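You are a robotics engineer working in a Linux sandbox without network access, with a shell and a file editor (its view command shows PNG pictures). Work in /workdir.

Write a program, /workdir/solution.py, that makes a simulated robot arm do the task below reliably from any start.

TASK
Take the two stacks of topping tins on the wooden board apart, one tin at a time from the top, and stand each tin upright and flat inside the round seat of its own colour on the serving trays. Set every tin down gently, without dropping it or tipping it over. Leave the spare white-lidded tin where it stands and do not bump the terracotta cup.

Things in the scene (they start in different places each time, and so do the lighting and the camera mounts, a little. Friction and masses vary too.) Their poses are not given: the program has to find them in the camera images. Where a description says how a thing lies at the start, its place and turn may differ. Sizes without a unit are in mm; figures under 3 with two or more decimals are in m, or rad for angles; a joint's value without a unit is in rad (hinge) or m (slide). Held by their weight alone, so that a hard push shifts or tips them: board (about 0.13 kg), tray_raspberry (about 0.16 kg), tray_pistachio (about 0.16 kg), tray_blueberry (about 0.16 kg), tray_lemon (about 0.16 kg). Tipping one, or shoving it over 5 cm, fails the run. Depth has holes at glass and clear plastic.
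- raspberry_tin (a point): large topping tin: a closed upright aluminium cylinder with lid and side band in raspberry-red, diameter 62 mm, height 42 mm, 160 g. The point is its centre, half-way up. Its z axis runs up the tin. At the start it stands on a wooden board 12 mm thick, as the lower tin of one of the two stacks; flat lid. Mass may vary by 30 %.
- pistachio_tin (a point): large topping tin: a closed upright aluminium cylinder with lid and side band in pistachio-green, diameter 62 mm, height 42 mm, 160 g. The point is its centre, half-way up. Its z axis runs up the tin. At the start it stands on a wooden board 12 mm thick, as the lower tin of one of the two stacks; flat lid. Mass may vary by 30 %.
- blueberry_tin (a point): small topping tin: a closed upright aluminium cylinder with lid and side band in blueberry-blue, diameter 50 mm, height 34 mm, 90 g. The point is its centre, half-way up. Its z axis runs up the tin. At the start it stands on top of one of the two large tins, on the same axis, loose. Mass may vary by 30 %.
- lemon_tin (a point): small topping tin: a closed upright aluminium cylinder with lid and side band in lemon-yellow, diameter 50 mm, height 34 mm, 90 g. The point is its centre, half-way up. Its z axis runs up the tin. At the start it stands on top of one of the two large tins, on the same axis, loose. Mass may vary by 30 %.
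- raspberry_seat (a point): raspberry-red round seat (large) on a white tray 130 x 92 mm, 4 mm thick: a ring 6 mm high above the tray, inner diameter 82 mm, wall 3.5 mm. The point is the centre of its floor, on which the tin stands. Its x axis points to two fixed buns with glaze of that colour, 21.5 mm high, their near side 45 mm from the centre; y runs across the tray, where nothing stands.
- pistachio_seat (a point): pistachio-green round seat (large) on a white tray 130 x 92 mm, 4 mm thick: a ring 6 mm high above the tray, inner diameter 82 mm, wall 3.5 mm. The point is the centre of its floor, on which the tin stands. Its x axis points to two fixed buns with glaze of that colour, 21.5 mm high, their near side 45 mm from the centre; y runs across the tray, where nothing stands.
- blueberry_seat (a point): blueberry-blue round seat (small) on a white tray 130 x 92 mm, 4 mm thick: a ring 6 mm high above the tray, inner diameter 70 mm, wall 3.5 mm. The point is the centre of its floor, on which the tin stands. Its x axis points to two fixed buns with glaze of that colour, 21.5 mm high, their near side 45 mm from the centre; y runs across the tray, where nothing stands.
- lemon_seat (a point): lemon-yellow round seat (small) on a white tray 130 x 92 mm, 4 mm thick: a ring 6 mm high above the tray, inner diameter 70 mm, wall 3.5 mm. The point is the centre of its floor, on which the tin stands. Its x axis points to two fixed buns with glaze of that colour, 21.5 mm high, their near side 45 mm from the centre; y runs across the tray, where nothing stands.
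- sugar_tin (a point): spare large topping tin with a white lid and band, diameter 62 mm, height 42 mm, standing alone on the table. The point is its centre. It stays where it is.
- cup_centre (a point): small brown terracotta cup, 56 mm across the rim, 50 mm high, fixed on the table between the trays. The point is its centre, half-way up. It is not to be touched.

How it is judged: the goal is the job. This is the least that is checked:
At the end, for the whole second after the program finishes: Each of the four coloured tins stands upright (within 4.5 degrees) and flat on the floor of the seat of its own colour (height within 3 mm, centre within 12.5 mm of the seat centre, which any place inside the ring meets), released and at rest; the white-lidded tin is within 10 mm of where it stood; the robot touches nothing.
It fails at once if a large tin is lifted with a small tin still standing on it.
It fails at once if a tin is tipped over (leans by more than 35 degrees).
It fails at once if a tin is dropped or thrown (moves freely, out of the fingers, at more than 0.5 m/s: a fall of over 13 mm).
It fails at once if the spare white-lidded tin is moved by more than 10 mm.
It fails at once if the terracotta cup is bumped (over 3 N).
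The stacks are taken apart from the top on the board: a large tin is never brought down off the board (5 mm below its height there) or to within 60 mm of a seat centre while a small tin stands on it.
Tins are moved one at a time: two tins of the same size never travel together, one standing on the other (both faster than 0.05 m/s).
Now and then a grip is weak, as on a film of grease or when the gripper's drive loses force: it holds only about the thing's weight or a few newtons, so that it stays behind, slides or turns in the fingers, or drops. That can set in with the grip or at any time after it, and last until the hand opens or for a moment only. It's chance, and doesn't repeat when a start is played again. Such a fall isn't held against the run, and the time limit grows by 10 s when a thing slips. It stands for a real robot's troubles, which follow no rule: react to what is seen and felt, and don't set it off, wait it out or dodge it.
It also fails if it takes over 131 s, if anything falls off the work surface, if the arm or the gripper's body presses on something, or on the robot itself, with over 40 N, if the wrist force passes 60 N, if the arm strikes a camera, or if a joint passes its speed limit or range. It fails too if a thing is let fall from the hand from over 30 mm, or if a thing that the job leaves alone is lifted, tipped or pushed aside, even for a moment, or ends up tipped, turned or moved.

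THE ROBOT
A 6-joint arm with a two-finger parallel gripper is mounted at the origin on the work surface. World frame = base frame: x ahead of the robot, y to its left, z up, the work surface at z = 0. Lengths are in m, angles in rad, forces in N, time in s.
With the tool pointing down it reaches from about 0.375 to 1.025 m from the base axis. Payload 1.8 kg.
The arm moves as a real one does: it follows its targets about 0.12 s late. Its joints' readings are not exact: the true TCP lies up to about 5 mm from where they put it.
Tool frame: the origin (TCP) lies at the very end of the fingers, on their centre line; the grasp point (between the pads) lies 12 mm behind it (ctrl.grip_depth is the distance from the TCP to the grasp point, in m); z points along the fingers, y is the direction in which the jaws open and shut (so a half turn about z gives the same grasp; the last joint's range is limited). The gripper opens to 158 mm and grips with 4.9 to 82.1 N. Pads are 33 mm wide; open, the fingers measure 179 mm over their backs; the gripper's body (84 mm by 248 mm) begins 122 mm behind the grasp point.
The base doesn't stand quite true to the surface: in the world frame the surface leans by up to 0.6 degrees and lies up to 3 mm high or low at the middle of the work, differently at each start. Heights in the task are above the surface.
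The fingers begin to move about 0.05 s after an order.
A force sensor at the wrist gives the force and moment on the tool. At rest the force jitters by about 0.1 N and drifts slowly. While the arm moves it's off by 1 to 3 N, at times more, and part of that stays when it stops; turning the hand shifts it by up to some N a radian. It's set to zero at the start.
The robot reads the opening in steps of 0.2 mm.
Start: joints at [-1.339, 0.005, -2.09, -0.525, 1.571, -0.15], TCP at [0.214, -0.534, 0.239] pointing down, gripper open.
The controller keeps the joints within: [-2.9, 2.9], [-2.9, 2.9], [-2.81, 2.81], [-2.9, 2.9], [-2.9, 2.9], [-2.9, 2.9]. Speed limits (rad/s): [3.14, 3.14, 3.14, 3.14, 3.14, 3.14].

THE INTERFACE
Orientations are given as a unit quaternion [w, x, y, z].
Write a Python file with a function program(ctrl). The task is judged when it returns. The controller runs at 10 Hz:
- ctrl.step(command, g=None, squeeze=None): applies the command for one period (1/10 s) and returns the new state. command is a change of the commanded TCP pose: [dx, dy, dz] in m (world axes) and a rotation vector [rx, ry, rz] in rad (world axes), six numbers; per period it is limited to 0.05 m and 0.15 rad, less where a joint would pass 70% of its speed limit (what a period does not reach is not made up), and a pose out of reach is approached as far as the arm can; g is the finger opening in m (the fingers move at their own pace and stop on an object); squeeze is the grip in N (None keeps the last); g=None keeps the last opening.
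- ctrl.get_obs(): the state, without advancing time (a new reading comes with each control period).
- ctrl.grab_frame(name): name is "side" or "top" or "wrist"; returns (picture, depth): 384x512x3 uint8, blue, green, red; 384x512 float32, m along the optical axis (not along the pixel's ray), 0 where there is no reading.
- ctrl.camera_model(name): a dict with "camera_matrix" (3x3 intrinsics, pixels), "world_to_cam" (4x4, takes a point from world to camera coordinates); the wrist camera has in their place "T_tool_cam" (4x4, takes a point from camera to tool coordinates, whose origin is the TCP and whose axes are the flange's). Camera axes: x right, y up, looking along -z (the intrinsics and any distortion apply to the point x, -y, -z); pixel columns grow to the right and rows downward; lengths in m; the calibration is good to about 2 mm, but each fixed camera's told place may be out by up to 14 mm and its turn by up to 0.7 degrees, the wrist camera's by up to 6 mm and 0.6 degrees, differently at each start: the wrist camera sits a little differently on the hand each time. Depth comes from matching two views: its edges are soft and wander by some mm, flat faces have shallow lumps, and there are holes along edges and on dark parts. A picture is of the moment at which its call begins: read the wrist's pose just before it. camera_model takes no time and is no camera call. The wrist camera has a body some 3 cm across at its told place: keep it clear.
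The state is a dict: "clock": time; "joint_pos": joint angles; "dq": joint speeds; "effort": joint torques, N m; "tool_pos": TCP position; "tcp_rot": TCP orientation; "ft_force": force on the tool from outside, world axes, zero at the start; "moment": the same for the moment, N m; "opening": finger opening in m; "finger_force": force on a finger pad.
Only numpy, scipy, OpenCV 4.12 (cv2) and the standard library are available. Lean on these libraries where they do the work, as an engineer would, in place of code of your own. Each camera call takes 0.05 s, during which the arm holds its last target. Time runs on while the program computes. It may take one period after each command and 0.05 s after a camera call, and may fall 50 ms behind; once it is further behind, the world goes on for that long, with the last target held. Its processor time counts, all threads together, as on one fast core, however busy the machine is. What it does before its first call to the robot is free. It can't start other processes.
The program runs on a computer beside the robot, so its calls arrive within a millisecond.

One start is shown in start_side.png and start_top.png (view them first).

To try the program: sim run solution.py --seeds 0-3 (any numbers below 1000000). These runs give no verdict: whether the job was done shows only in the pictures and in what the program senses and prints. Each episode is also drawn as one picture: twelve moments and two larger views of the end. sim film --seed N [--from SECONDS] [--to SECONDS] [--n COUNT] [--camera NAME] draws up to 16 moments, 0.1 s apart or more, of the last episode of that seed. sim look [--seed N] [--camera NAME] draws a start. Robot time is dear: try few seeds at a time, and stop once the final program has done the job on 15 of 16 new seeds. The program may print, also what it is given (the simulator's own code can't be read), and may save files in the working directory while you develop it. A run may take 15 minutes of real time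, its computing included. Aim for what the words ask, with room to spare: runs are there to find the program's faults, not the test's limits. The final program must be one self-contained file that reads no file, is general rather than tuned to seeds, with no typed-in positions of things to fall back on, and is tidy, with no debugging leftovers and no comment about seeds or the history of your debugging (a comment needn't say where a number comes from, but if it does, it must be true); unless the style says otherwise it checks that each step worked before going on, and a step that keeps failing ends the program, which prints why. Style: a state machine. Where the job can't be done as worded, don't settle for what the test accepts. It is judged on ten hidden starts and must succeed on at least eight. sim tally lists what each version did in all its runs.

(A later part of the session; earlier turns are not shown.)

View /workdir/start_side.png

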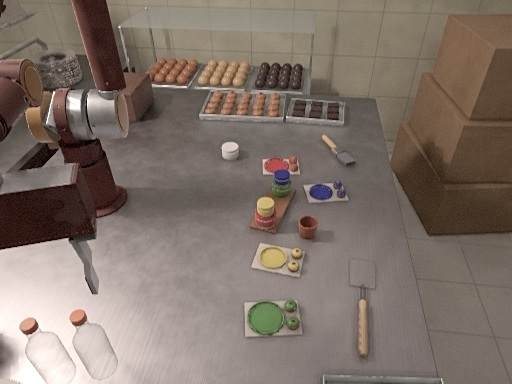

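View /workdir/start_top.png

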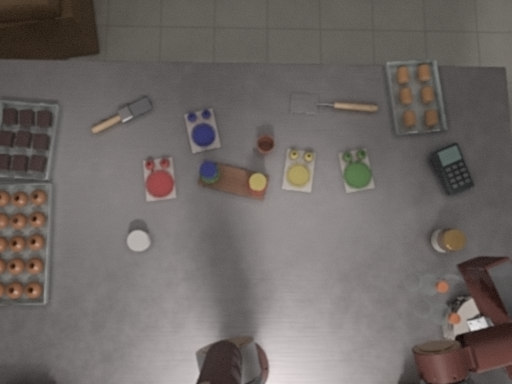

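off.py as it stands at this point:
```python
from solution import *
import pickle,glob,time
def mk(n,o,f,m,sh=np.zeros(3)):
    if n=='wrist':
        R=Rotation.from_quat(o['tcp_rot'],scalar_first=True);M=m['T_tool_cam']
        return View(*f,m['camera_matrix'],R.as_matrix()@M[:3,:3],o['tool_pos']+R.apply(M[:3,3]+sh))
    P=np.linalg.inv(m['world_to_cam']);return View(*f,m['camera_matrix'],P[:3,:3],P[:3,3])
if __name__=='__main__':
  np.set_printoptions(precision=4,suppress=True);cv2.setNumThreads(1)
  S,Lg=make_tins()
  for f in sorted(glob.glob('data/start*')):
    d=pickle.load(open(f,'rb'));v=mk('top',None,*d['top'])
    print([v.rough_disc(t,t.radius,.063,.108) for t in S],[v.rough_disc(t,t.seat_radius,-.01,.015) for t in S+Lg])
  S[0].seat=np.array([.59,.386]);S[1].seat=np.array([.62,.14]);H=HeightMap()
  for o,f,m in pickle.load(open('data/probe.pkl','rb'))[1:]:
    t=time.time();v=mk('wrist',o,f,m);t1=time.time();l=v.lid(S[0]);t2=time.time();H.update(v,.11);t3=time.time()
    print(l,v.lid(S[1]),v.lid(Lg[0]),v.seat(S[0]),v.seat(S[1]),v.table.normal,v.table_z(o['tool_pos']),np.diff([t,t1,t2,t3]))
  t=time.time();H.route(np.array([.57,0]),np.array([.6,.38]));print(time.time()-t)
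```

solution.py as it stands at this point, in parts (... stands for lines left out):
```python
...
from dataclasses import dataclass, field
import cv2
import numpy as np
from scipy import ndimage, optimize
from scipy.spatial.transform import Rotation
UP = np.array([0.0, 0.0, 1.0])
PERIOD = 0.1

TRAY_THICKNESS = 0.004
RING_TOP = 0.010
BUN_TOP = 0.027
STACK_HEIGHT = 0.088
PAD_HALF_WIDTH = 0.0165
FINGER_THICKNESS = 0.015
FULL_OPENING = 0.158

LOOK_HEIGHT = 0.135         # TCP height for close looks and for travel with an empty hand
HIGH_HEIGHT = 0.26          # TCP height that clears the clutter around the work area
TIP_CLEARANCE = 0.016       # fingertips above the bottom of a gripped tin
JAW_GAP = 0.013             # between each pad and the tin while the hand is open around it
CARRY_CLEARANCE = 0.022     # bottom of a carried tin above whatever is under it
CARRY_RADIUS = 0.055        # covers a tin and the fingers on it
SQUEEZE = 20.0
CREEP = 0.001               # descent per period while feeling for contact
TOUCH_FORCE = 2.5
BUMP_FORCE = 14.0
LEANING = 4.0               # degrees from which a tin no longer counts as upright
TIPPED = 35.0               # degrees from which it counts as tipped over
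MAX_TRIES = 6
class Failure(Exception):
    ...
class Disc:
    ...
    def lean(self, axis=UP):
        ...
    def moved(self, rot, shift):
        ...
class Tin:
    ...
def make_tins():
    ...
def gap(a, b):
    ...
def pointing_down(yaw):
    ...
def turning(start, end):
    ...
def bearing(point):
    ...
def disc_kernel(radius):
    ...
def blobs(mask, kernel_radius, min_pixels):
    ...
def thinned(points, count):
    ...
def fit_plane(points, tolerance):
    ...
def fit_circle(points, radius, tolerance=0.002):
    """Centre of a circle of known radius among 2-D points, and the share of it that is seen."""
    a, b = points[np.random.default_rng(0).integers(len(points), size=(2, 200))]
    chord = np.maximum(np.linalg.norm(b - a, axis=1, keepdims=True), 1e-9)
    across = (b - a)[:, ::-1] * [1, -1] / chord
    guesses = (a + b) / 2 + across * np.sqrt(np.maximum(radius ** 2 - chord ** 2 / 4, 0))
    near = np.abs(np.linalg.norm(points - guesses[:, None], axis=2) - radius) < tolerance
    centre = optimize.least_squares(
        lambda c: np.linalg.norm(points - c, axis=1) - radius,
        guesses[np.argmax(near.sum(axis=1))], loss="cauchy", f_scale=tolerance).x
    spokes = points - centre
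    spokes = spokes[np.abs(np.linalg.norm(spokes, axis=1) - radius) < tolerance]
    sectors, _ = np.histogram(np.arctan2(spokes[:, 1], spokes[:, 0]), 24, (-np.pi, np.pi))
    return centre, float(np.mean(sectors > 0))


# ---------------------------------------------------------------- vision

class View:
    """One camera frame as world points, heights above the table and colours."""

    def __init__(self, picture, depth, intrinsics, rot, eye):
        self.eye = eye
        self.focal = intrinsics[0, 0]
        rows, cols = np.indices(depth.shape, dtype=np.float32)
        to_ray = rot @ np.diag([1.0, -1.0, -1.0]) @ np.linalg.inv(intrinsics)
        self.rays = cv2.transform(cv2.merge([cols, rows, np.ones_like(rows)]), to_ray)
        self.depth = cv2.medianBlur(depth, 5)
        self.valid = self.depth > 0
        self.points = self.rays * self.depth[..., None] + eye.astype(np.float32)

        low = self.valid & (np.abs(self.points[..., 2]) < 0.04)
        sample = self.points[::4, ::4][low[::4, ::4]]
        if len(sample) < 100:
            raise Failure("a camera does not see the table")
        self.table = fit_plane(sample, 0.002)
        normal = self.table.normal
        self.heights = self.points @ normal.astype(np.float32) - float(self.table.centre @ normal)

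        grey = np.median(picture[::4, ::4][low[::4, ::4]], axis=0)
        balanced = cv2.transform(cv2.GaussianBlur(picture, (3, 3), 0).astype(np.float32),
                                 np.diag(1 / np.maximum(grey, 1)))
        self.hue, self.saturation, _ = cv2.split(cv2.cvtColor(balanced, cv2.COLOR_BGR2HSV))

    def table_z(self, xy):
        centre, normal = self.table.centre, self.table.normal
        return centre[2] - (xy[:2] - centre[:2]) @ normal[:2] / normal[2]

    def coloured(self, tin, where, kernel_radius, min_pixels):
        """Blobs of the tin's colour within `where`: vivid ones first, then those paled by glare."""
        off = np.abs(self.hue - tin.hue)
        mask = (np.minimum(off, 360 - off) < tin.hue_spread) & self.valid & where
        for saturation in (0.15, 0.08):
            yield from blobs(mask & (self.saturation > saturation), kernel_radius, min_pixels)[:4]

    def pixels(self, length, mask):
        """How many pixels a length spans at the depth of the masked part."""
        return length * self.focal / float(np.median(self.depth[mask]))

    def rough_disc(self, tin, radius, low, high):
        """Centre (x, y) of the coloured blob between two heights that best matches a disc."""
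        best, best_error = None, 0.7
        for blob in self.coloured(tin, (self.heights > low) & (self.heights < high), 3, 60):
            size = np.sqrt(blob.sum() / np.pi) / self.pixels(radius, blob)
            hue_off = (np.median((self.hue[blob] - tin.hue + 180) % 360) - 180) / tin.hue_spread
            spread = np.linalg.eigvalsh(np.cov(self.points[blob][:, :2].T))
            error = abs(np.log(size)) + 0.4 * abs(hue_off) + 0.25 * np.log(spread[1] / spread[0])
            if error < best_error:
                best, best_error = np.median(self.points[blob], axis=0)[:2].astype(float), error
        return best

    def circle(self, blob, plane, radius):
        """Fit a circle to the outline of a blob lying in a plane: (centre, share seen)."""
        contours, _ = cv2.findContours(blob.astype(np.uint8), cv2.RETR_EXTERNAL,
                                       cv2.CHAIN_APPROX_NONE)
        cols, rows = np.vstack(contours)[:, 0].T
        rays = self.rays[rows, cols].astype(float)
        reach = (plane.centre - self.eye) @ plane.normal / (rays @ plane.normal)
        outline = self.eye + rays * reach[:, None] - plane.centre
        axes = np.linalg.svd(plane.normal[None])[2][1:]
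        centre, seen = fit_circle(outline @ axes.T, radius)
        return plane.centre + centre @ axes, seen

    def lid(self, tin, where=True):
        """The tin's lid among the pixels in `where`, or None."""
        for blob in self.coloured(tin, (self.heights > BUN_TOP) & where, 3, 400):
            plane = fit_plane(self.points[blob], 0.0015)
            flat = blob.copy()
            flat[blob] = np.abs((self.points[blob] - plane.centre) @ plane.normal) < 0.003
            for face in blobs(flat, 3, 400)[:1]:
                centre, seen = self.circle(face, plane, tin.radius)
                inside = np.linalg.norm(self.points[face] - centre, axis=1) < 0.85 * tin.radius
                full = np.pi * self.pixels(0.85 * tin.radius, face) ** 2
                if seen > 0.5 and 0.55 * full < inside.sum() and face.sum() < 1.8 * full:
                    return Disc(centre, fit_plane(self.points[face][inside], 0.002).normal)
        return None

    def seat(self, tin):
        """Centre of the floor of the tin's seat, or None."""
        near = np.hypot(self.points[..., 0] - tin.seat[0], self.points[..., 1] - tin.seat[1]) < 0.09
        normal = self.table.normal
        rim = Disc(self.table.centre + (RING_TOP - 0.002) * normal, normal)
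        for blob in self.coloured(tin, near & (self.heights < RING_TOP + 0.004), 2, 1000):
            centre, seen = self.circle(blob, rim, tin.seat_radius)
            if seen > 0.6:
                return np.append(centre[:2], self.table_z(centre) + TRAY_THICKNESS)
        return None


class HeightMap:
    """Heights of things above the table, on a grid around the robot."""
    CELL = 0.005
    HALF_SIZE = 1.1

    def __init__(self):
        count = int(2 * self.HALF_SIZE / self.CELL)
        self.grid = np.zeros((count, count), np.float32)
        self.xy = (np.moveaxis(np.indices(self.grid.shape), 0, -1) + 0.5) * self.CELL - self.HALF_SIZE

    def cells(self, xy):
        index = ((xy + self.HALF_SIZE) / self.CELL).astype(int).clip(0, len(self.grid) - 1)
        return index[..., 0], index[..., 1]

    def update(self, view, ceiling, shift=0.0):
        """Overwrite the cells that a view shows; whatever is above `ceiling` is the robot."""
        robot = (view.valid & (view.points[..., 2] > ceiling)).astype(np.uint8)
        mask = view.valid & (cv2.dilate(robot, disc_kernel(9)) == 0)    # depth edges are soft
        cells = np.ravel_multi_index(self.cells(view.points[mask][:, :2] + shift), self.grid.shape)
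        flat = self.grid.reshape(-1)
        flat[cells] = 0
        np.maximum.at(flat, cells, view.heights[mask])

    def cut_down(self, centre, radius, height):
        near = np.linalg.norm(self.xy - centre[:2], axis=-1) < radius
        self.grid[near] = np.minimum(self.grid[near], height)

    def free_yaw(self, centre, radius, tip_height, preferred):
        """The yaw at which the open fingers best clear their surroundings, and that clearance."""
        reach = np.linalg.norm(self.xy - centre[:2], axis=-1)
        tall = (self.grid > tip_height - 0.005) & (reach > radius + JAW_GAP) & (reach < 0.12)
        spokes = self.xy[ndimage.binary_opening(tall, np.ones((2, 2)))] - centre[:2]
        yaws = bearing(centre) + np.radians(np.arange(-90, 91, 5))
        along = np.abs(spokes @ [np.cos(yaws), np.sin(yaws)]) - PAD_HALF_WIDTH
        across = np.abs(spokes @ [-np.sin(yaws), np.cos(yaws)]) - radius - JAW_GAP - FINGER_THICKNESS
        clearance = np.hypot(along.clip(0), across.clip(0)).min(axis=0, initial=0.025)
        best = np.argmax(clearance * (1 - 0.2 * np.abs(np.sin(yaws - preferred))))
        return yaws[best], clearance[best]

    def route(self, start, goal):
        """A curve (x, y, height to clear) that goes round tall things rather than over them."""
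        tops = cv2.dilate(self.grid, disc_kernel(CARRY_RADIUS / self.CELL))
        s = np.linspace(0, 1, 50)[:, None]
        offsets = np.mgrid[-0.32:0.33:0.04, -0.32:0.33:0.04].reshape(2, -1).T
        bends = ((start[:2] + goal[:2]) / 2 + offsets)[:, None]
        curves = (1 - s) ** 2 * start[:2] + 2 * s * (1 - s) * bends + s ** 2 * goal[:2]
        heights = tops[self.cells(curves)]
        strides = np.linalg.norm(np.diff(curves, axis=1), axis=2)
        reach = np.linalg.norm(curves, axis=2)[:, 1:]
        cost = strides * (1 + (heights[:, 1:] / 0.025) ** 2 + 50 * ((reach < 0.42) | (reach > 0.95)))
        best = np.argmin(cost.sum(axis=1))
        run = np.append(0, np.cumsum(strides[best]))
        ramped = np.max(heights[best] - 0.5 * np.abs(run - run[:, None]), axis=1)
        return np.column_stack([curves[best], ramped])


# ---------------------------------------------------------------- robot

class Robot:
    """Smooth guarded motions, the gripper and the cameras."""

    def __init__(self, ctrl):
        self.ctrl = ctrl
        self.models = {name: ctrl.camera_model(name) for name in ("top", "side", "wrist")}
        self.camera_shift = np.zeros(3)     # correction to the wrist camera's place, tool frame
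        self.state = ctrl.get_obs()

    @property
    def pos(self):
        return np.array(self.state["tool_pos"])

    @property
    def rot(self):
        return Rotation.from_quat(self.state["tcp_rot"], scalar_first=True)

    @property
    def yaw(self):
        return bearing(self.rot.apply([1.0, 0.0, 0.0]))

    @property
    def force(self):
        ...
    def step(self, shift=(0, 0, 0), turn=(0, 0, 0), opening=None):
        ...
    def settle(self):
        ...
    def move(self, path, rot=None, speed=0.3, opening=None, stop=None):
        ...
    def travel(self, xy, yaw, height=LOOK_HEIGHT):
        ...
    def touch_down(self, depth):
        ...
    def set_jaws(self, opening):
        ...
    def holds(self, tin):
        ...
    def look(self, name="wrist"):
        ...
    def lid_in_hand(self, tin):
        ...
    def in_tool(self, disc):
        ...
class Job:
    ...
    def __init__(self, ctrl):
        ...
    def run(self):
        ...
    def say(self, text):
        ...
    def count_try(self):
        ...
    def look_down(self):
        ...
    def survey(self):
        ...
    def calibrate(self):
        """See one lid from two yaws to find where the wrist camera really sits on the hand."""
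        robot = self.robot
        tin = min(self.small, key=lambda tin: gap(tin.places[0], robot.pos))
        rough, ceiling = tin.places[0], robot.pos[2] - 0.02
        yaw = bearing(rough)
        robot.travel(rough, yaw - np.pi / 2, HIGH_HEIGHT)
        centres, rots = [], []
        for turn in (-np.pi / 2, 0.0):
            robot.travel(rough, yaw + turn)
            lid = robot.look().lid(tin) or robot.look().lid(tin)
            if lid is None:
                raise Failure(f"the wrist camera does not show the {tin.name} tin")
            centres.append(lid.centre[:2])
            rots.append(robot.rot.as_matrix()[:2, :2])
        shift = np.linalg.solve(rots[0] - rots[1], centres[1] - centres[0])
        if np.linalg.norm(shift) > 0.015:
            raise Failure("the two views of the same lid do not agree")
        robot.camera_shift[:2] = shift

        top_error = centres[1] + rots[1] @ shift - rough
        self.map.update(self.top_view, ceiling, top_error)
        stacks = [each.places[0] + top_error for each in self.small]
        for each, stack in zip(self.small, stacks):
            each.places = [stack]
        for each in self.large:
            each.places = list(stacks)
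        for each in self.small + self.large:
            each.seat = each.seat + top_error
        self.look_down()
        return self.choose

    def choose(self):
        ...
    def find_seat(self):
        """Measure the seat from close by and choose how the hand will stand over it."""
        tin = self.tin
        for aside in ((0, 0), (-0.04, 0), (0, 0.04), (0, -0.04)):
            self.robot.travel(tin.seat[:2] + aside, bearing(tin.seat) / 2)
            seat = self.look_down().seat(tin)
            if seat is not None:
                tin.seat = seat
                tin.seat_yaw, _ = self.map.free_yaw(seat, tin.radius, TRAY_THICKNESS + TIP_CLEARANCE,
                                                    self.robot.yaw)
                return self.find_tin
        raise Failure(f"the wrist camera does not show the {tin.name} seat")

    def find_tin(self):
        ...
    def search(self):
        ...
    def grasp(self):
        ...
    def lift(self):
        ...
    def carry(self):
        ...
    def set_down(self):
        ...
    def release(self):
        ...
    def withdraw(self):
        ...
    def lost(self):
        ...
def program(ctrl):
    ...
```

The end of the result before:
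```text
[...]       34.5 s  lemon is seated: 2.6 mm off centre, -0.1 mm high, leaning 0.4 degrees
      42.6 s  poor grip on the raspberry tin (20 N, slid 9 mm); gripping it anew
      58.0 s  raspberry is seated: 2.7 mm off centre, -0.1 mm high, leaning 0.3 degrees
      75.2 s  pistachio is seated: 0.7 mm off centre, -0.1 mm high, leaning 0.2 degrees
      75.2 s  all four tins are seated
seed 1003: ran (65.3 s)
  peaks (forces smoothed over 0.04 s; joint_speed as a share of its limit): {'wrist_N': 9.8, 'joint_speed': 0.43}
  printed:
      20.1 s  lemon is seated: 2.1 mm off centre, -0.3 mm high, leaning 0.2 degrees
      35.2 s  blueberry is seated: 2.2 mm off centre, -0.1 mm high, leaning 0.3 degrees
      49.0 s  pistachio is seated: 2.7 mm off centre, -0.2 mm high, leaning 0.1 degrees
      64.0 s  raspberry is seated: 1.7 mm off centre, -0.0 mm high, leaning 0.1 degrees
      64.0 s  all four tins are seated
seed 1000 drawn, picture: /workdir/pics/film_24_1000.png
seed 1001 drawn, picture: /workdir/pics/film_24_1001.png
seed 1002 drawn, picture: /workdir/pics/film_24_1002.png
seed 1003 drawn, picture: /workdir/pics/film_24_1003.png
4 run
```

```bash
cd /workdir; cat > t3.py <<'E'
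from off import *
np.set_printoptions(precision=3,suppress=True);S,Lg=make_tins()
def caps(v):
    return [np.median(v.points[b],0) for b in blobs(v.valid&(v.heights>.13)&(v.points[...,2]<.212)&(v.saturation>.3)&(v.hue<35),3,100)]
for f in sorted(glob.glob('data/start*')):
    d=pickle.load(open(f,'rb'));v=mk('wrist',d['obs'],*d['wrist']);t=mk('top',None,*d['top'])
    s=min([t.rough_disc(x,x.seat_radius,-.01,.015) for x in S+Lg],key=lambda p:p[1])
    print(caps(v),s)
# 60 top pictures: caps and right-most seat through the nominal top camera
d=pickle.load(open(sorted(glob.glob('data/start*'))[0],'rb'));v=mk('top',None,*d['top']);R=[]
def w(b,z):
    r=v.rays[b].mean(0);return (v.eye+r*(z-v.eye[2])/r[2])[:2]
for f in sorted(glob.glob('looks/*')):
    im=cv2.imread(f);g=np.median(im[70:330].reshape(-1,3),0);h,s,V=cv2.split(cv2.cvtColor(cv2.GaussianBlur(im,(3,3),0).astype('f4')/g.astype('f4'),cv2.COLOR_BGR2HSV))
    m=(h>8)&(h<27)&(s>.42)&(V>1);m[:255]=0;m[340:]=0;m[:,:400]=0;m[:,475:]=0
    C=[w(b,.187) for b in blobs(m,3,35) if b.sum()<200];P=[]
    for t in S+Lg:
        m=(abs((h-t.hue+180)%360-180)<t.hue_spread)&(s>.15);m[:90]=0;m[290:]=0;m[:,:62]=0;m[:,430:]=0
        P+=[w(b,0) for b in blobs(m,4,300)[:1]]
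    p=min(P,key=lambda p:p[1])
    if C:
        c=min(C,key=lambda c:gap(c,p));o=[]
        for y in (bearing(p)/2,0):
            q=Rotation.from_euler('z',-y).apply(np.r_[c-p,0]);o.append(np.hypot(max(abs(q[0])-.042,0),max(abs(q[1])-.124,0))-.016)
        R.append((o[0],o[1],f,p,c))
R.sort(key=lambda r:r[0]);print(len(R))
for r in R[:8]:print(round(r[0],3),round(r[1],3),*r[2:])
E
python3 t3.py
```

```text
[array([ 0.314, -0.513,  0.189], dtype=float32), array([ 0.212, -0.538,  0.188], dtype=float32)] [ 0.454 -0.349]
[array([ 0.244, -0.554,  0.181], dtype=float32), array([ 0.174, -0.523,  0.181], dtype=float32)] [ 0.4   -0.406]
[array([ 0.213, -0.557,  0.187], dtype=float32), array([ 0.262, -0.504,  0.187], dtype=float32)] [ 0.519 -0.418]
[array([ 0.312, -0.514,  0.19 ], dtype=float32), array([ 0.232, -0.552,  0.19 ], dtype=float32)] [ 0.472 -0.462]
[array([ 0.288, -0.561,  0.183], dtype=float32), array([ 0.2  , -0.552,  0.182], dtype=float32)] [ 0.629 -0.366]
[array([ 0.243, -0.556,  0.179], dtype=float32), array([ 0.19, -0.49,  0.18], dtype=float32)] [ 0.527 -0.403]
[array([ 0.247, -0.516,  0.195], dtype=float32), array([ 0.167, -0.487,  0.195], dtype=float32)] [ 0.512 -0.385]
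31
0.042 0.09 looks/139.png [ 0.329 -0.4  ] [ 0.181 -0.499]
0.065 0.101 looks/107.png [ 0.418 -0.383] [ 0.259 -0.514]
0.073 0.117 looks/113.png [ 0.433 -0.505] [ 0.258 -0.574]
0.093 0.138 looks/148.png [ 0.392 -0.398] [ 0.196 -0.507]
0.098 0.132 looks/122.png [ 0.388 -0.371] [ 0.201 -0.52 ]
0.104 0.153 looks/117.png [ 0.378 -0.46 ] [ 0.167 -0.552]
0.119 0.134 looks/159.png [ 0.4   -0.376] [ 0.233 -0.583]
0.119 0.148 looks/140.png [ 0.405 -0.455] [ 0.198 -0.482]
```

```bash
cd /workdir; python3 - <<'E'
s=open('solution.py').read()
def rep(a,b):
    global s
    assert s.count(a)==1,a
    s=s.replace(a,b)
a=s.index("    def free_yaw");b=s.index("    def route")
s=s[:a]+'''    def room(self, centre, yaws, height, half_sizes, ignore):
        """For each yaw, the distance from a rectangle to the nearest thing taller than `height`.

        Things within `ignore` of the centre do not count.
        """
        reach = np.linalg.norm(self.xy - centre[:2], axis=-1)
        tall = (self.grid > height) & (reach > ignore) & (reach < 0.2)
        spokes = self.xy[ndimage.binary_opening(tall, np.ones((2, 2)))] - centre[:2]
        along = np.abs(spokes @ [np.cos(yaws), np.sin(yaws)]) - half_sizes[0]
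        across = np.abs(spokes @ [-np.sin(yaws), np.cos(yaws)]) - half_sizes[1]
        return np.hypot(along.clip(0), across.clip(0)).min(axis=0, initial=np.inf)

    def free_yaw(self, centre, radius, tip_height, preferred):
        """The yaw at which a hand open round a tin has most room, and how much that is."""
        yaws = bearing(centre) + np.radians(np.arange(-90, 91, 5))
        jaw = radius + JAW_GAP
        fingers = self.room(centre, yaws, tip_height - 0.005,
                            (PAD_HALF_WIDTH, jaw + FINGER_THICKNESS), jaw)
        body = self.room(centre, yaws, tip_height + BODY_HEIGHT - 0.03, BODY_HALF_SIZES, jaw)
        clearance = np.minimum(fingers, body / 2).clip(max=0.025)
        best = np.argmax(clearance * (1 - 0.2 * np.abs(np.sin(yaws - preferred))))
        return yaws[best], clearance[best]

'''+s[b:]
rep("FULL_OPENING = 0.158\n","FULL_OPENING = 0.158\nBODY_HEIGHT = 0.134         # from the fingertips up to the gripper's body\nBODY_HALF_SIZES = (0.042, 0.124)\n")
rep('''        yaw = bearing(rough)
''','''        start_view = robot.look()       # shows the clutter that the hand hides from the top camera
        yaw = bearing(rough)
''')
rep('''        self.map.update(self.top_view, ceiling, top_error)
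''','''        self.map.update(self.top_view, ceiling, top_error)
        self.map.update(start_view, ceiling)
''')
rep('''        tin = self.tin
        for aside in ((0, 0), (-0.04, 0), (0, 0.04), (0, -0.04)):
            self.robot.travel(tin.seat[:2] + aside, bearing(tin.seat) / 2)
            seat = self.look_down().seat(tin)
            if seat is not None:
                tin.seat = seat
                tin.seat_yaw, _ = self.map.free_yaw(seat, tin.radius, TRAY_THICKNESS + TIP_CLEARANCE,
                                                    self.robot.yaw)
                return self.find_tin
''','''        tin, tip_height = self.tin, TRAY_THICKNESS + TIP_CLEARANCE
        yaw, _ = self.map.free_yaw(tin.seat, tin.radius, tip_height, bearing(tin.seat) / 2)
        for aside in ((0, 0), (0.03, 0), (0, 0.03), (-0.03, 0)):
            self.robot.travel(tin.seat[:2] + aside, yaw)
            seat = self.look_down().seat(tin)
            if seat is not None:
                tin.seat = seat
                tin.seat_yaw, _ = self.map.free_yaw(seat, tin.radius, tip_height, yaw)
                return self.find_tin
''')
rep('''    @property
    def yaw(self):
        return bearing(self.rot.apply([1.0, 0.0, 0.0]))

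''','')
open('solution.py','w').write(s)
E
cat > t4.py <<'E'
from off import *
np.set_printoptions(precision=3,suppress=True);S,Lg=make_tins();I=[]
for f in sorted(glob.glob('data/start*')):
    d=pickle.load(open(f,'rb'));v=mk('wrist',d['obs'],*d['wrist']);t=mk('top',None,*d['top'])
    H=HeightMap();c=d['obs']['tool_pos'][2]-.02;H.update(t,c);H.update(v,c)
    P=[(t.rough_disc(x,x.seat_radius,-.01,.015),x.radius) for x in S+Lg]
    t0=time.time();r=[H.free_yaw(p,r,.02,bearing(p)/2) for p,r in P];t0=time.time()-t0
    print([(round(np.degrees(a)),round(b*1e3)) for a,b in r],'hypothetical close seat:',np.array(H.free_yaw(np.array([.39,-.46]),.031,.02,-.43))*[57.3,1e3],round(t0/4,3))
    I.append(cv2.applyColorMap(cv2.resize(np.uint8(np.clip(H.grid[230:400,70:370][::-1,::-1]/.2,0,1)*255),None,fx=2,fy=2,interpolation=0),cv2.COLORMAP_TURBO))
cv2.imwrite('m.png',np.vstack([np.hstack(I[:2]),np.hstack(I[2:4])]))
E
python3 t4.py
```

View /workdir/m.png

```text
[(-6, 25), (-13, 25), (12, 25), (18, 25)] hypothetical close seat: [25.294 11.812] 0.007
[(7, 25), (9, 25), (-14, 25), (-15, 23)] hypothetical close seat: [ 0.292 25.   ] 0.007
[(1, 25), (7, 25), (-12, 25), (0, 25)] hypothetical close seat: [-14.709  25.   ] 0.007
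[(-6, 25), (-6, 25), (20, 25), (-19, 25)] hypothetical close seat: [20.294 10.734] 0.007
[(-6, 25), (-4, 25), (19, 25), (-15, 25)] hypothetical close seat: [-84.714  17.606] 0.007
[(-9, 25), (3, 25), (-2, 25), (19, 25)] hypothetical close seat: [-19.709  25.   ] 0.007
[(9, 25), (15, 25), (3, 25), (-1, 23)] hypothetical close seat: [20.294 25.   ] 0.007
```

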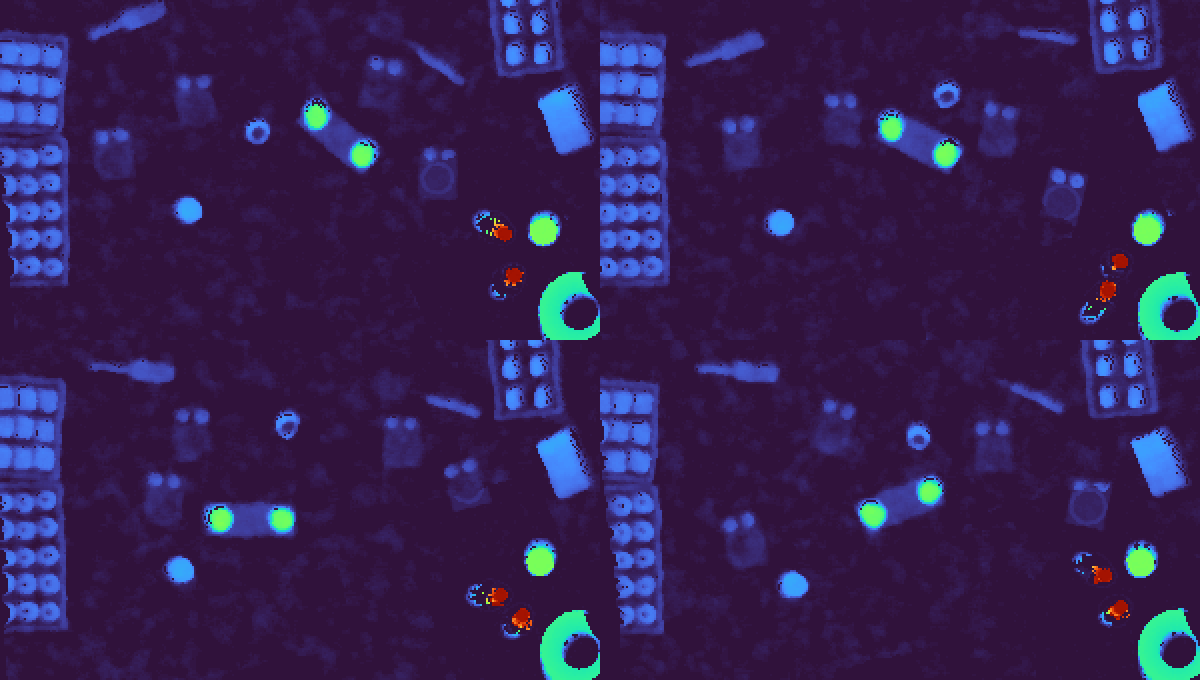

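```bash
cd /workdir; python3 - <<'E'
s=open('solution.py').read()
def rep(a,b):
    global s
    assert s.count(a)==1,a
    s=s.replace(a,b)
rep('''        reach = np.linalg.norm(curves, axis=2)[:, 1:]
        cost = strides * (1 + (heights[:, 1:] / 0.025) ** 2 + 50 * ((reach < 0.42) | (reach > 0.95)))
''','''        reach = np.linalg.norm(curves, axis=2)
        below_body = (self.grid < BODY_HEIGHT).astype(np.uint8)
        body_room = self.CELL * cv2.distanceTransform(below_body, cv2.DIST_L2, 5)[self.cells(curves)]
        awkward = (reach < 0.42) | (reach > 0.95) | (body_room < np.hypot(*BODY_HALF_SIZES) + 0.03)
        cost = strides * (1 + (heights / 0.025) ** 2 + 50 * awkward)[:, 1:]
''')
open('solution.py','w').write(s)
E
sim run solution.py --seeds 2000-2003; 
```

```text
seed 2000: ran (75.85 s)
  peaks (forces smoothed over 0.04 s; joint_speed as a share of its limit): {'wrist_N': 8.01, 'joint_speed': 0.38}
  printed:
      20.8 s  lemon is seated: 1.4 mm off centre, -0.3 mm high, leaning 0.1 degrees
      28.6 s  poor grip on the blueberry tin (1 N, slid 11 mm); gripping it anew
      43.2 s  blueberry is seated: 2.3 mm off centre, -0.1 mm high, leaning 0.2 degrees
      57.9 s  pistachio is seated: 2.3 mm off centre, -0.3 mm high, leaning 0.1 degrees
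      74.5 s  raspberry is seated: 2.3 mm off centre, -0.1 mm high, leaning 0.1 degrees
      74.5 s  all four tins are seated
seed 2001: ran (64.95 s)
  peaks (forces smoothed over 0.04 s; joint_speed as a share of its limit): {'wrist_N': 7.25, 'joint_speed': 0.41}
  printed:
      18.8 s  blueberry is seated: 1.7 mm off centre, +0.1 mm high, leaning 0.3 degrees
      31.9 s  lemon is seated: 0.6 mm off centre, -0.0 mm high, leaning 0.2 degrees
      47.5 s  pistachio is seated: 2.4 mm off centre, -0.7 mm high, leaning 0.4 degrees
      63.6 s  raspberry is seated: 1.6 mm off centre, +0.2 mm high, leaning 0.2 degrees
      63.6 s  all four tins are seated
seed 2002: ran (70.35 s)
  peaks (forces smoothed over 0.04 s; joint_speed as a share of its limit): {'wrist_N': 8.27, 'joint_speed': 0.37}
  printed:
      20.2 s  lemon is seated: 2.8 mm off centre, -0.2 mm high, leaning 0.4 degrees
      35.7 s  blueberry is seated: 1.0 mm off centre, -0.1 mm high, leaning 0.2 degrees
      42.2 s  poor grip on the pistachio tin (6 N, slid 11 mm); gripping it anew
      55.4 s  pistachio is seated: 0.2 mm off centre, -0.1 mm high, leaning 0.1 degrees
      69.0 s  raspberry is seated: 1.9 mm off centre, -0.0 mm high, leaning 0.1 degrees
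      69.0 s  all four tins are seated
seed 2003: ran (65.85 s)
  peaks (forces smoothed over 0.04 s; joint_speed as a share of its limit): {'wrist_N': 7.72, 'joint_speed': 0.39}
  printed:
      18.8 s  lemon is seated: 2.1 mm off centre, -0.1 mm high, leaning 0.5 degrees
      32.5 s  blueberry is seated: 2.1 mm off centre, +0.1 mm high, leaning 0.4 degrees
      48.1 s  raspberry is seated: 2.2 mm off centre, +0.1 mm high, leaning 0.1 degrees
      64.5 s  pistachio is seated: 2.3 mm off centre, +0.1 mm high, leaning 0.1 degrees
      64.5 s  all four tins are seated
seed 2000 drawn, picture: /workdir/pics/film_28_2000.png
seed 2001 drawn, picture: /workdir/pics/film_28_2001.png
seed 2002 drawn, picture: /workdir/pics/film_28_2002.png
seed 2003 drawn, picture: /workdir/pics/film_28_2003.png
4 run
```

```bash
cd /workdir; sim run solution.py --seeds 2004-2009 | grep -v drawn
```

```text
seed 2004: ran (64.75 s)
  peaks (forces smoothed over 0.04 s; joint_speed as a share of its limit): {'wrist_N': 8.74, 'joint_speed': 0.46}
  printed:
      18.4 s  lemon is seated: 1.9 mm off centre, -0.1 mm high, leaning 0.3 degrees
      32.9 s  blueberry is seated: 2.6 mm off centre, +0.1 mm high, leaning 0.2 degrees
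      49.0 s  pistachio is seated: 3.0 mm off centre, +0.0 mm high, leaning 0.2 degrees
      63.4 s  raspberry is seated: 2.5 mm off centre, +0.1 mm high, leaning 0.2 degrees
      63.4 s  all four tins are seated
seed 2005: ran (67.05 s)
  peaks (forces smoothed over 0.04 s; joint_speed as a share of its limit): {'wrist_N': 8.44, 'joint_speed': 0.44}
  printed:
      18.9 s  lemon is seated: 1.1 mm off centre, -0.1 mm high, leaning 0.2 degrees
      32.3 s  blueberry is seated: 1.9 mm off centre, +0.0 mm high, leaning 0.2 degrees
      49.1 s  pistachio is seated: 1.6 mm off centre, -0.1 mm high, leaning 0.3 degrees
      65.7 s  raspberry is seated: 2.2 mm off centre, +0.1 mm high, leaning 0.1 degrees
      65.7 s  all four tins are seated
seed 2006: ran (65.7 s)
  peaks (forces smoothed over 0.04 s; joint_speed as a share of its limit): {'wrist_N': 6.91, 'joint_speed': 0.44}
  printed:
      18.6 s  blueberry is seated: 2.5 mm off centre, -0.1 mm high, leaning 0.6 degrees
      31.5 s  the seat was not felt under the lemon tin
      33.8 s  lemon is seated: 1.5 mm off centre, -0.1 mm high, leaning 0.6 degrees
      48.0 s  raspberry is seated: 2.2 mm off centre, -0.0 mm high, leaning 0.3 degrees
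      64.3 s  pistachio is seated: 2.5 mm off centre, -0.2 mm high, leaning 0.3 degrees
      64.3 s  all four tins are seated
seed 2007: ran (73.75 s)
  peaks (forces smoothed over 0.04 s; joint_speed as a share of its limit): {'wrist_N': 5.67, 'joint_speed': 0.38}
  printed:
      21.1 s  blueberry is seated: 2.1 mm off centre, -0.0 mm high, leaning 0.1 degrees
      27.3 s  poor grip on the lemon tin (2 N, slid 11 mm); gripping it anew
      39.7 s  lemon is seated: 1.2 mm off centre, -0.1 mm high, leaning 0.2 degrees
      55.7 s  raspberry is seated: 0.8 mm off centre, +0.0 mm high, leaning 0.1 degrees
      72.4 s  pistachio is seated: 1.7 mm off centre, -0.1 mm high, leaning 0.0 degrees
      72.4 s  all four tins are seated
seed 2008: ran (70.25 s)
  peaks (forces smoothed over 0.04 s; joint_speed as a share of its limit): {'wrist_N': 9.8, 'joint_speed': 0.38}
  printed:
      20.4 s  lemon is seated: 0.2 mm off centre, -0.1 mm high, leaning 0.4 degrees
      35.1 s  blueberry is seated: 2.1 mm off centre, +0.0 mm high, leaning 0.4 degrees
      51.7 s  raspberry is seated: 1.7 mm off centre, -0.1 mm high, leaning 0.4 degrees
      68.9 s  pistachio is seated: 2.9 mm off centre, -0.0 mm high, leaning 0.2 degrees
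      68.9 s  all four tins are seated
seed 2009: ran (63.45 s)
  peaks (forces smoothed over 0.04 s; joint_speed as a share of its limit): {'wrist_N': 9.04, 'joint_speed': 0.41}
  printed:
      18.9 s  lemon is seated: 2.4 mm off centre, -0.0 mm high, leaning 0.3 degrees
      32.4 s  blueberry is seated: 1.6 mm off centre, +0.0 mm high, leaning 0.0 degrees
      46.0 s  raspberry is seated: 1.8 mm off centre, +0.1 mm high, leaning 0.2 degrees
      62.1 s  pistachio is seated: 1.6 mm off centre, -0.0 mm high, leaning 0.2 degrees
      62.1 s  all four tins are seated
6 run
```

```bash
cd /workdir; sim run solution.py --seeds 2010-2015 | grep -v drawn; sim tally; python3 -c "
import cv2,glob,numpy as np
I=[cv2.imread(glob.glob('pics/film_*_%d.png'%s)[0])[675:,600:][60:330,40:560] for s in range(2000,2016)]
cv2.imwrite('m.png',np.vstack([np.hstack(I[i:i+4]) for i in range(0,16,4)]))"
```

View /workdir/m.png

```text
seed 2010: ran (65.55 s)
  peaks (forces smoothed over 0.04 s; joint_speed as a share of its limit): {'wrist_N': 10.97, 'joint_speed': 0.39}
  printed:
      19.6 s  lemon is seated: 1.7 mm off centre, -0.2 mm high, leaning 0.5 degrees
      34.5 s  blueberry is seated: 3.4 mm off centre, -0.1 mm high, leaning 0.3 degrees
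      49.5 s  pistachio is seated: 2.0 mm off centre, -0.2 mm high, leaning 0.1 degrees
      64.2 s  raspberry is seated: 3.1 mm off centre, -0.1 mm high, leaning 0.2 degrees
      64.2 s  all four tins are seated
seed 2011: ran (68.85 s)
  peaks (forces smoothed over 0.04 s; joint_speed as a share of its limit): {'wrist_N': 9.38, 'joint_speed': 0.42}
  printed:
      19.9 s  blueberry is seated: 2.0 mm off centre, -0.0 mm high, leaning 0.2 degrees
      35.0 s  lemon is seated: 1.3 mm off centre, -0.1 mm high, leaning 0.2 degrees
      52.2 s  pistachio is seated: 0.6 mm off centre, +0.0 mm high, leaning 0.1 degrees
      67.5 s  raspberry is seated: 0.9 mm off centre, +0.1 mm high, leaning 0.2 degrees
      67.5 s  all four tins are seated
seed 2012: ran (65.45 s)
  peaks (forces smoothed over 0.04 s; joint_speed as a share of its limit): {'wrist_N': 8.12, 'joint_speed': 0.48}
  printed:
      19.9 s  blueberry is seated: 2.6 mm off centre, +0.1 mm high, leaning 0.3 degrees
      35.9 s  lemon is seated: 2.5 mm off centre, -0.0 mm high, leaning 0.1 degrees
      49.9 s  pistachio is seated: 1.7 mm off centre, +0.0 mm high, leaning 0.1 degrees
      64.1 s  raspberry is seated: 1.0 mm off centre, +0.2 mm high, leaning 0.2 degrees
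      64.1 s  all four tins are seated
seed 2013: ran (68.4 s)
  peaks (forces smoothed over 0.04 s; joint_speed as a share of its limit): {'wrist_N': 5.17, 'joint_speed': 0.4}
  printed:
      21.4 s  blueberry is seated: 1.3 mm off centre, -0.1 mm high, leaning 0.1 degrees
      35.9 s  lemon is seated: 0.6 mm off centre, -0.2 mm high, leaning 0.2 degrees
      50.6 s  raspberry is seated: 1.3 mm off centre, -0.1 mm high, leaning 0.2 degrees
      67.0 s  pistachio is seated: 1.1 mm off centre, -0.2 mm high, leaning 0.1 degrees
      67.0 s  all four tins are seated
seed 2014: ran (75.15 s)
  peaks (forces smoothed over 0.04 s; joint_speed as a share of its limit): {'wrist_N': 7.42, 'joint_speed': 0.41}
  printed:
      19.6 s  blueberry is seated: 1.8 mm off centre, +0.1 mm high, leaning 0.3 degrees
      33.6 s  lemon is seated: 1.7 mm off centre, +0.0 mm high, leaning 0.2 degrees
      41.8 s  poor grip on the raspberry tin (4 N, slid 10 mm); gripping it anew
      56.8 s  raspberry is seated: 2.4 mm off centre, +0.2 mm high, leaning 0.3 degrees
      73.8 s  pistachio is seated: 2.1 mm off centre, +0.1 mm high, leaning 0.2 degrees
      73.8 s  all four tins are seated
seed 2015: ran (61.35 s)
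  peaks (forces smoothed over 0.04 s; joint_speed as a share of its limit): {'wrist_N': 7.72, 'joint_speed': 0.44}
  printed:
      18.6 s  lemon is seated: 2.7 mm off centre, +0.0 mm high, leaning 0.1 degrees
      33.5 s  blueberry is seated: 3.0 mm off centre, +0.2 mm high, leaning 0.3 degrees
      46.4 s  pistachio is seated: 3.0 mm off centre, +0.0 mm high, leaning 0.2 degrees
      60.0 s  raspberry is seated: 3.7 mm off centre, +0.1 mm high, leaning 0.1 degrees
      60.0 s  all four tins are seated
6 run
version 1, probe.py: 1 runs, on seeds 0; peak wrist force 1 N, highest fall 0 mm, largest shift of a thing to be left alone 0 mm
version 2, probe.py: 6 runs, on seeds 1-6; peak wrist force 1 N, highest fall 0 mm, largest shift of a thing to be left alone 0 mm
version 3, probe.py: 1 runs, on seeds 2; peak wrist force 9 N, highest fall 0 mm, largest shift of a thing to be left alone 0 mm
version 4, dev.py: 4 runs, on seeds 0-3; peak wrist force 15 N, highest fall 0 mm, largest shift of a thing to be left alone 0 mm
version 5, dev.py: 4 runs, on seeds 4-7; peak wrist force 12 N, highest fall 39 mm, largest shift of a thing to be left alone 0 mm
version 6, dev.py: 4 runs, on seeds 102,143,151,158; peak wrist force 4 N, highest fall 52 mm, largest shift of a thing to be left alone 0 mm
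version 7, solution.py: 4 runs, on seeds 1000-1003; peak wrist force 10 N, highest fall 0 mm, largest shift of a thing to be left alone 0 mm
version 8, solution.py as it stands: 16 runs, on seeds 2000-2015; peak wrist force 11 N, highest fall 0 mm, largest shift of a thing to be left alone 0 mm
```

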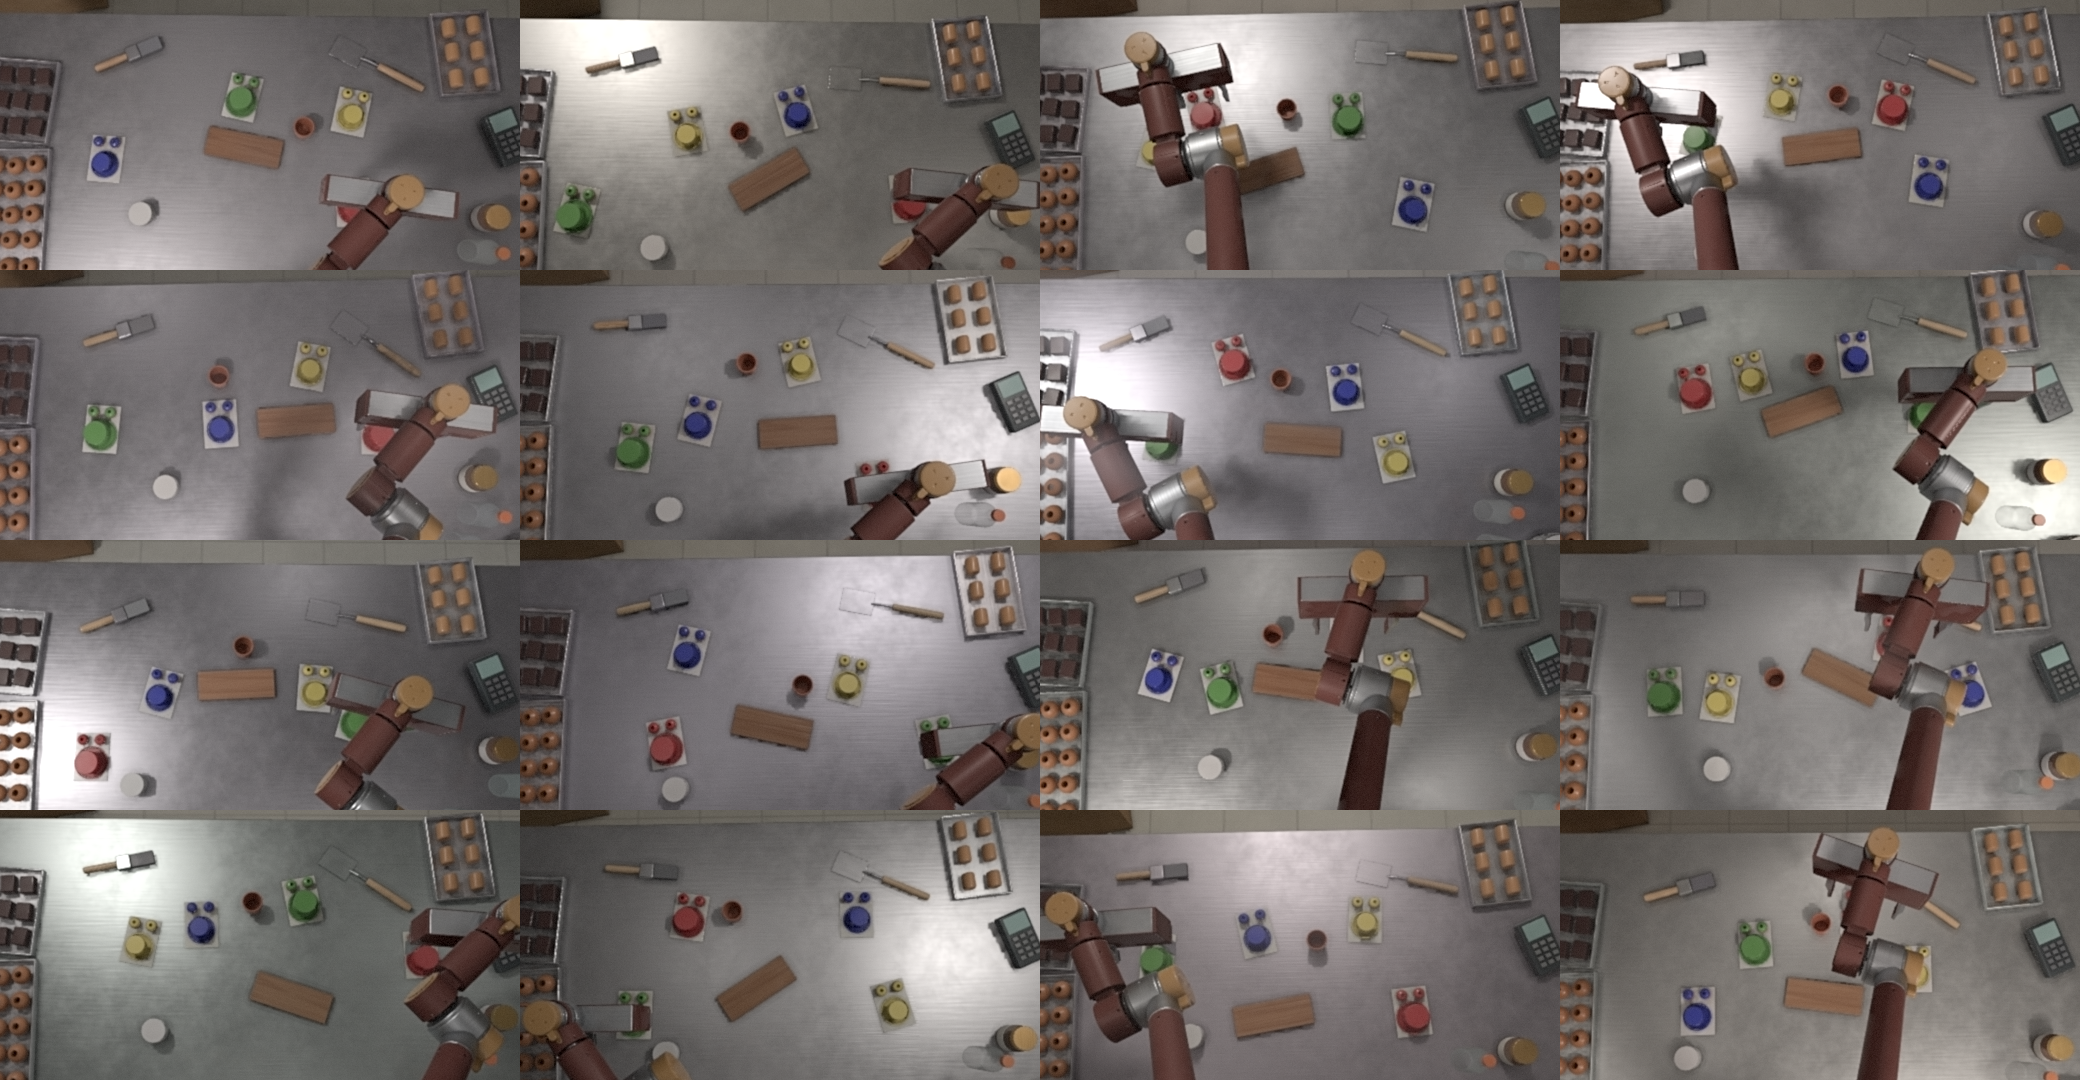

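```bash
cd /workdir; rm -rf an.py an2.py dev.py gl.py inj.py off.py probe.py shim.py st.py t2.py t3.py t4.py tr.py v.py o1*.txt m.png m2.png looks data __pycache__; ls; grep -n -i "seed\|debug\|open(" solution.py; sim tally | tail -1
```

```text
pics
solution.py
start_side.png
start_top.png
version 8, solution.py as it stands: 16 runs, on seeds 2000-2015; peak wrist force 11 N, highest fall 0 mm, largest shift of a thing to be left alone 0 mm
```

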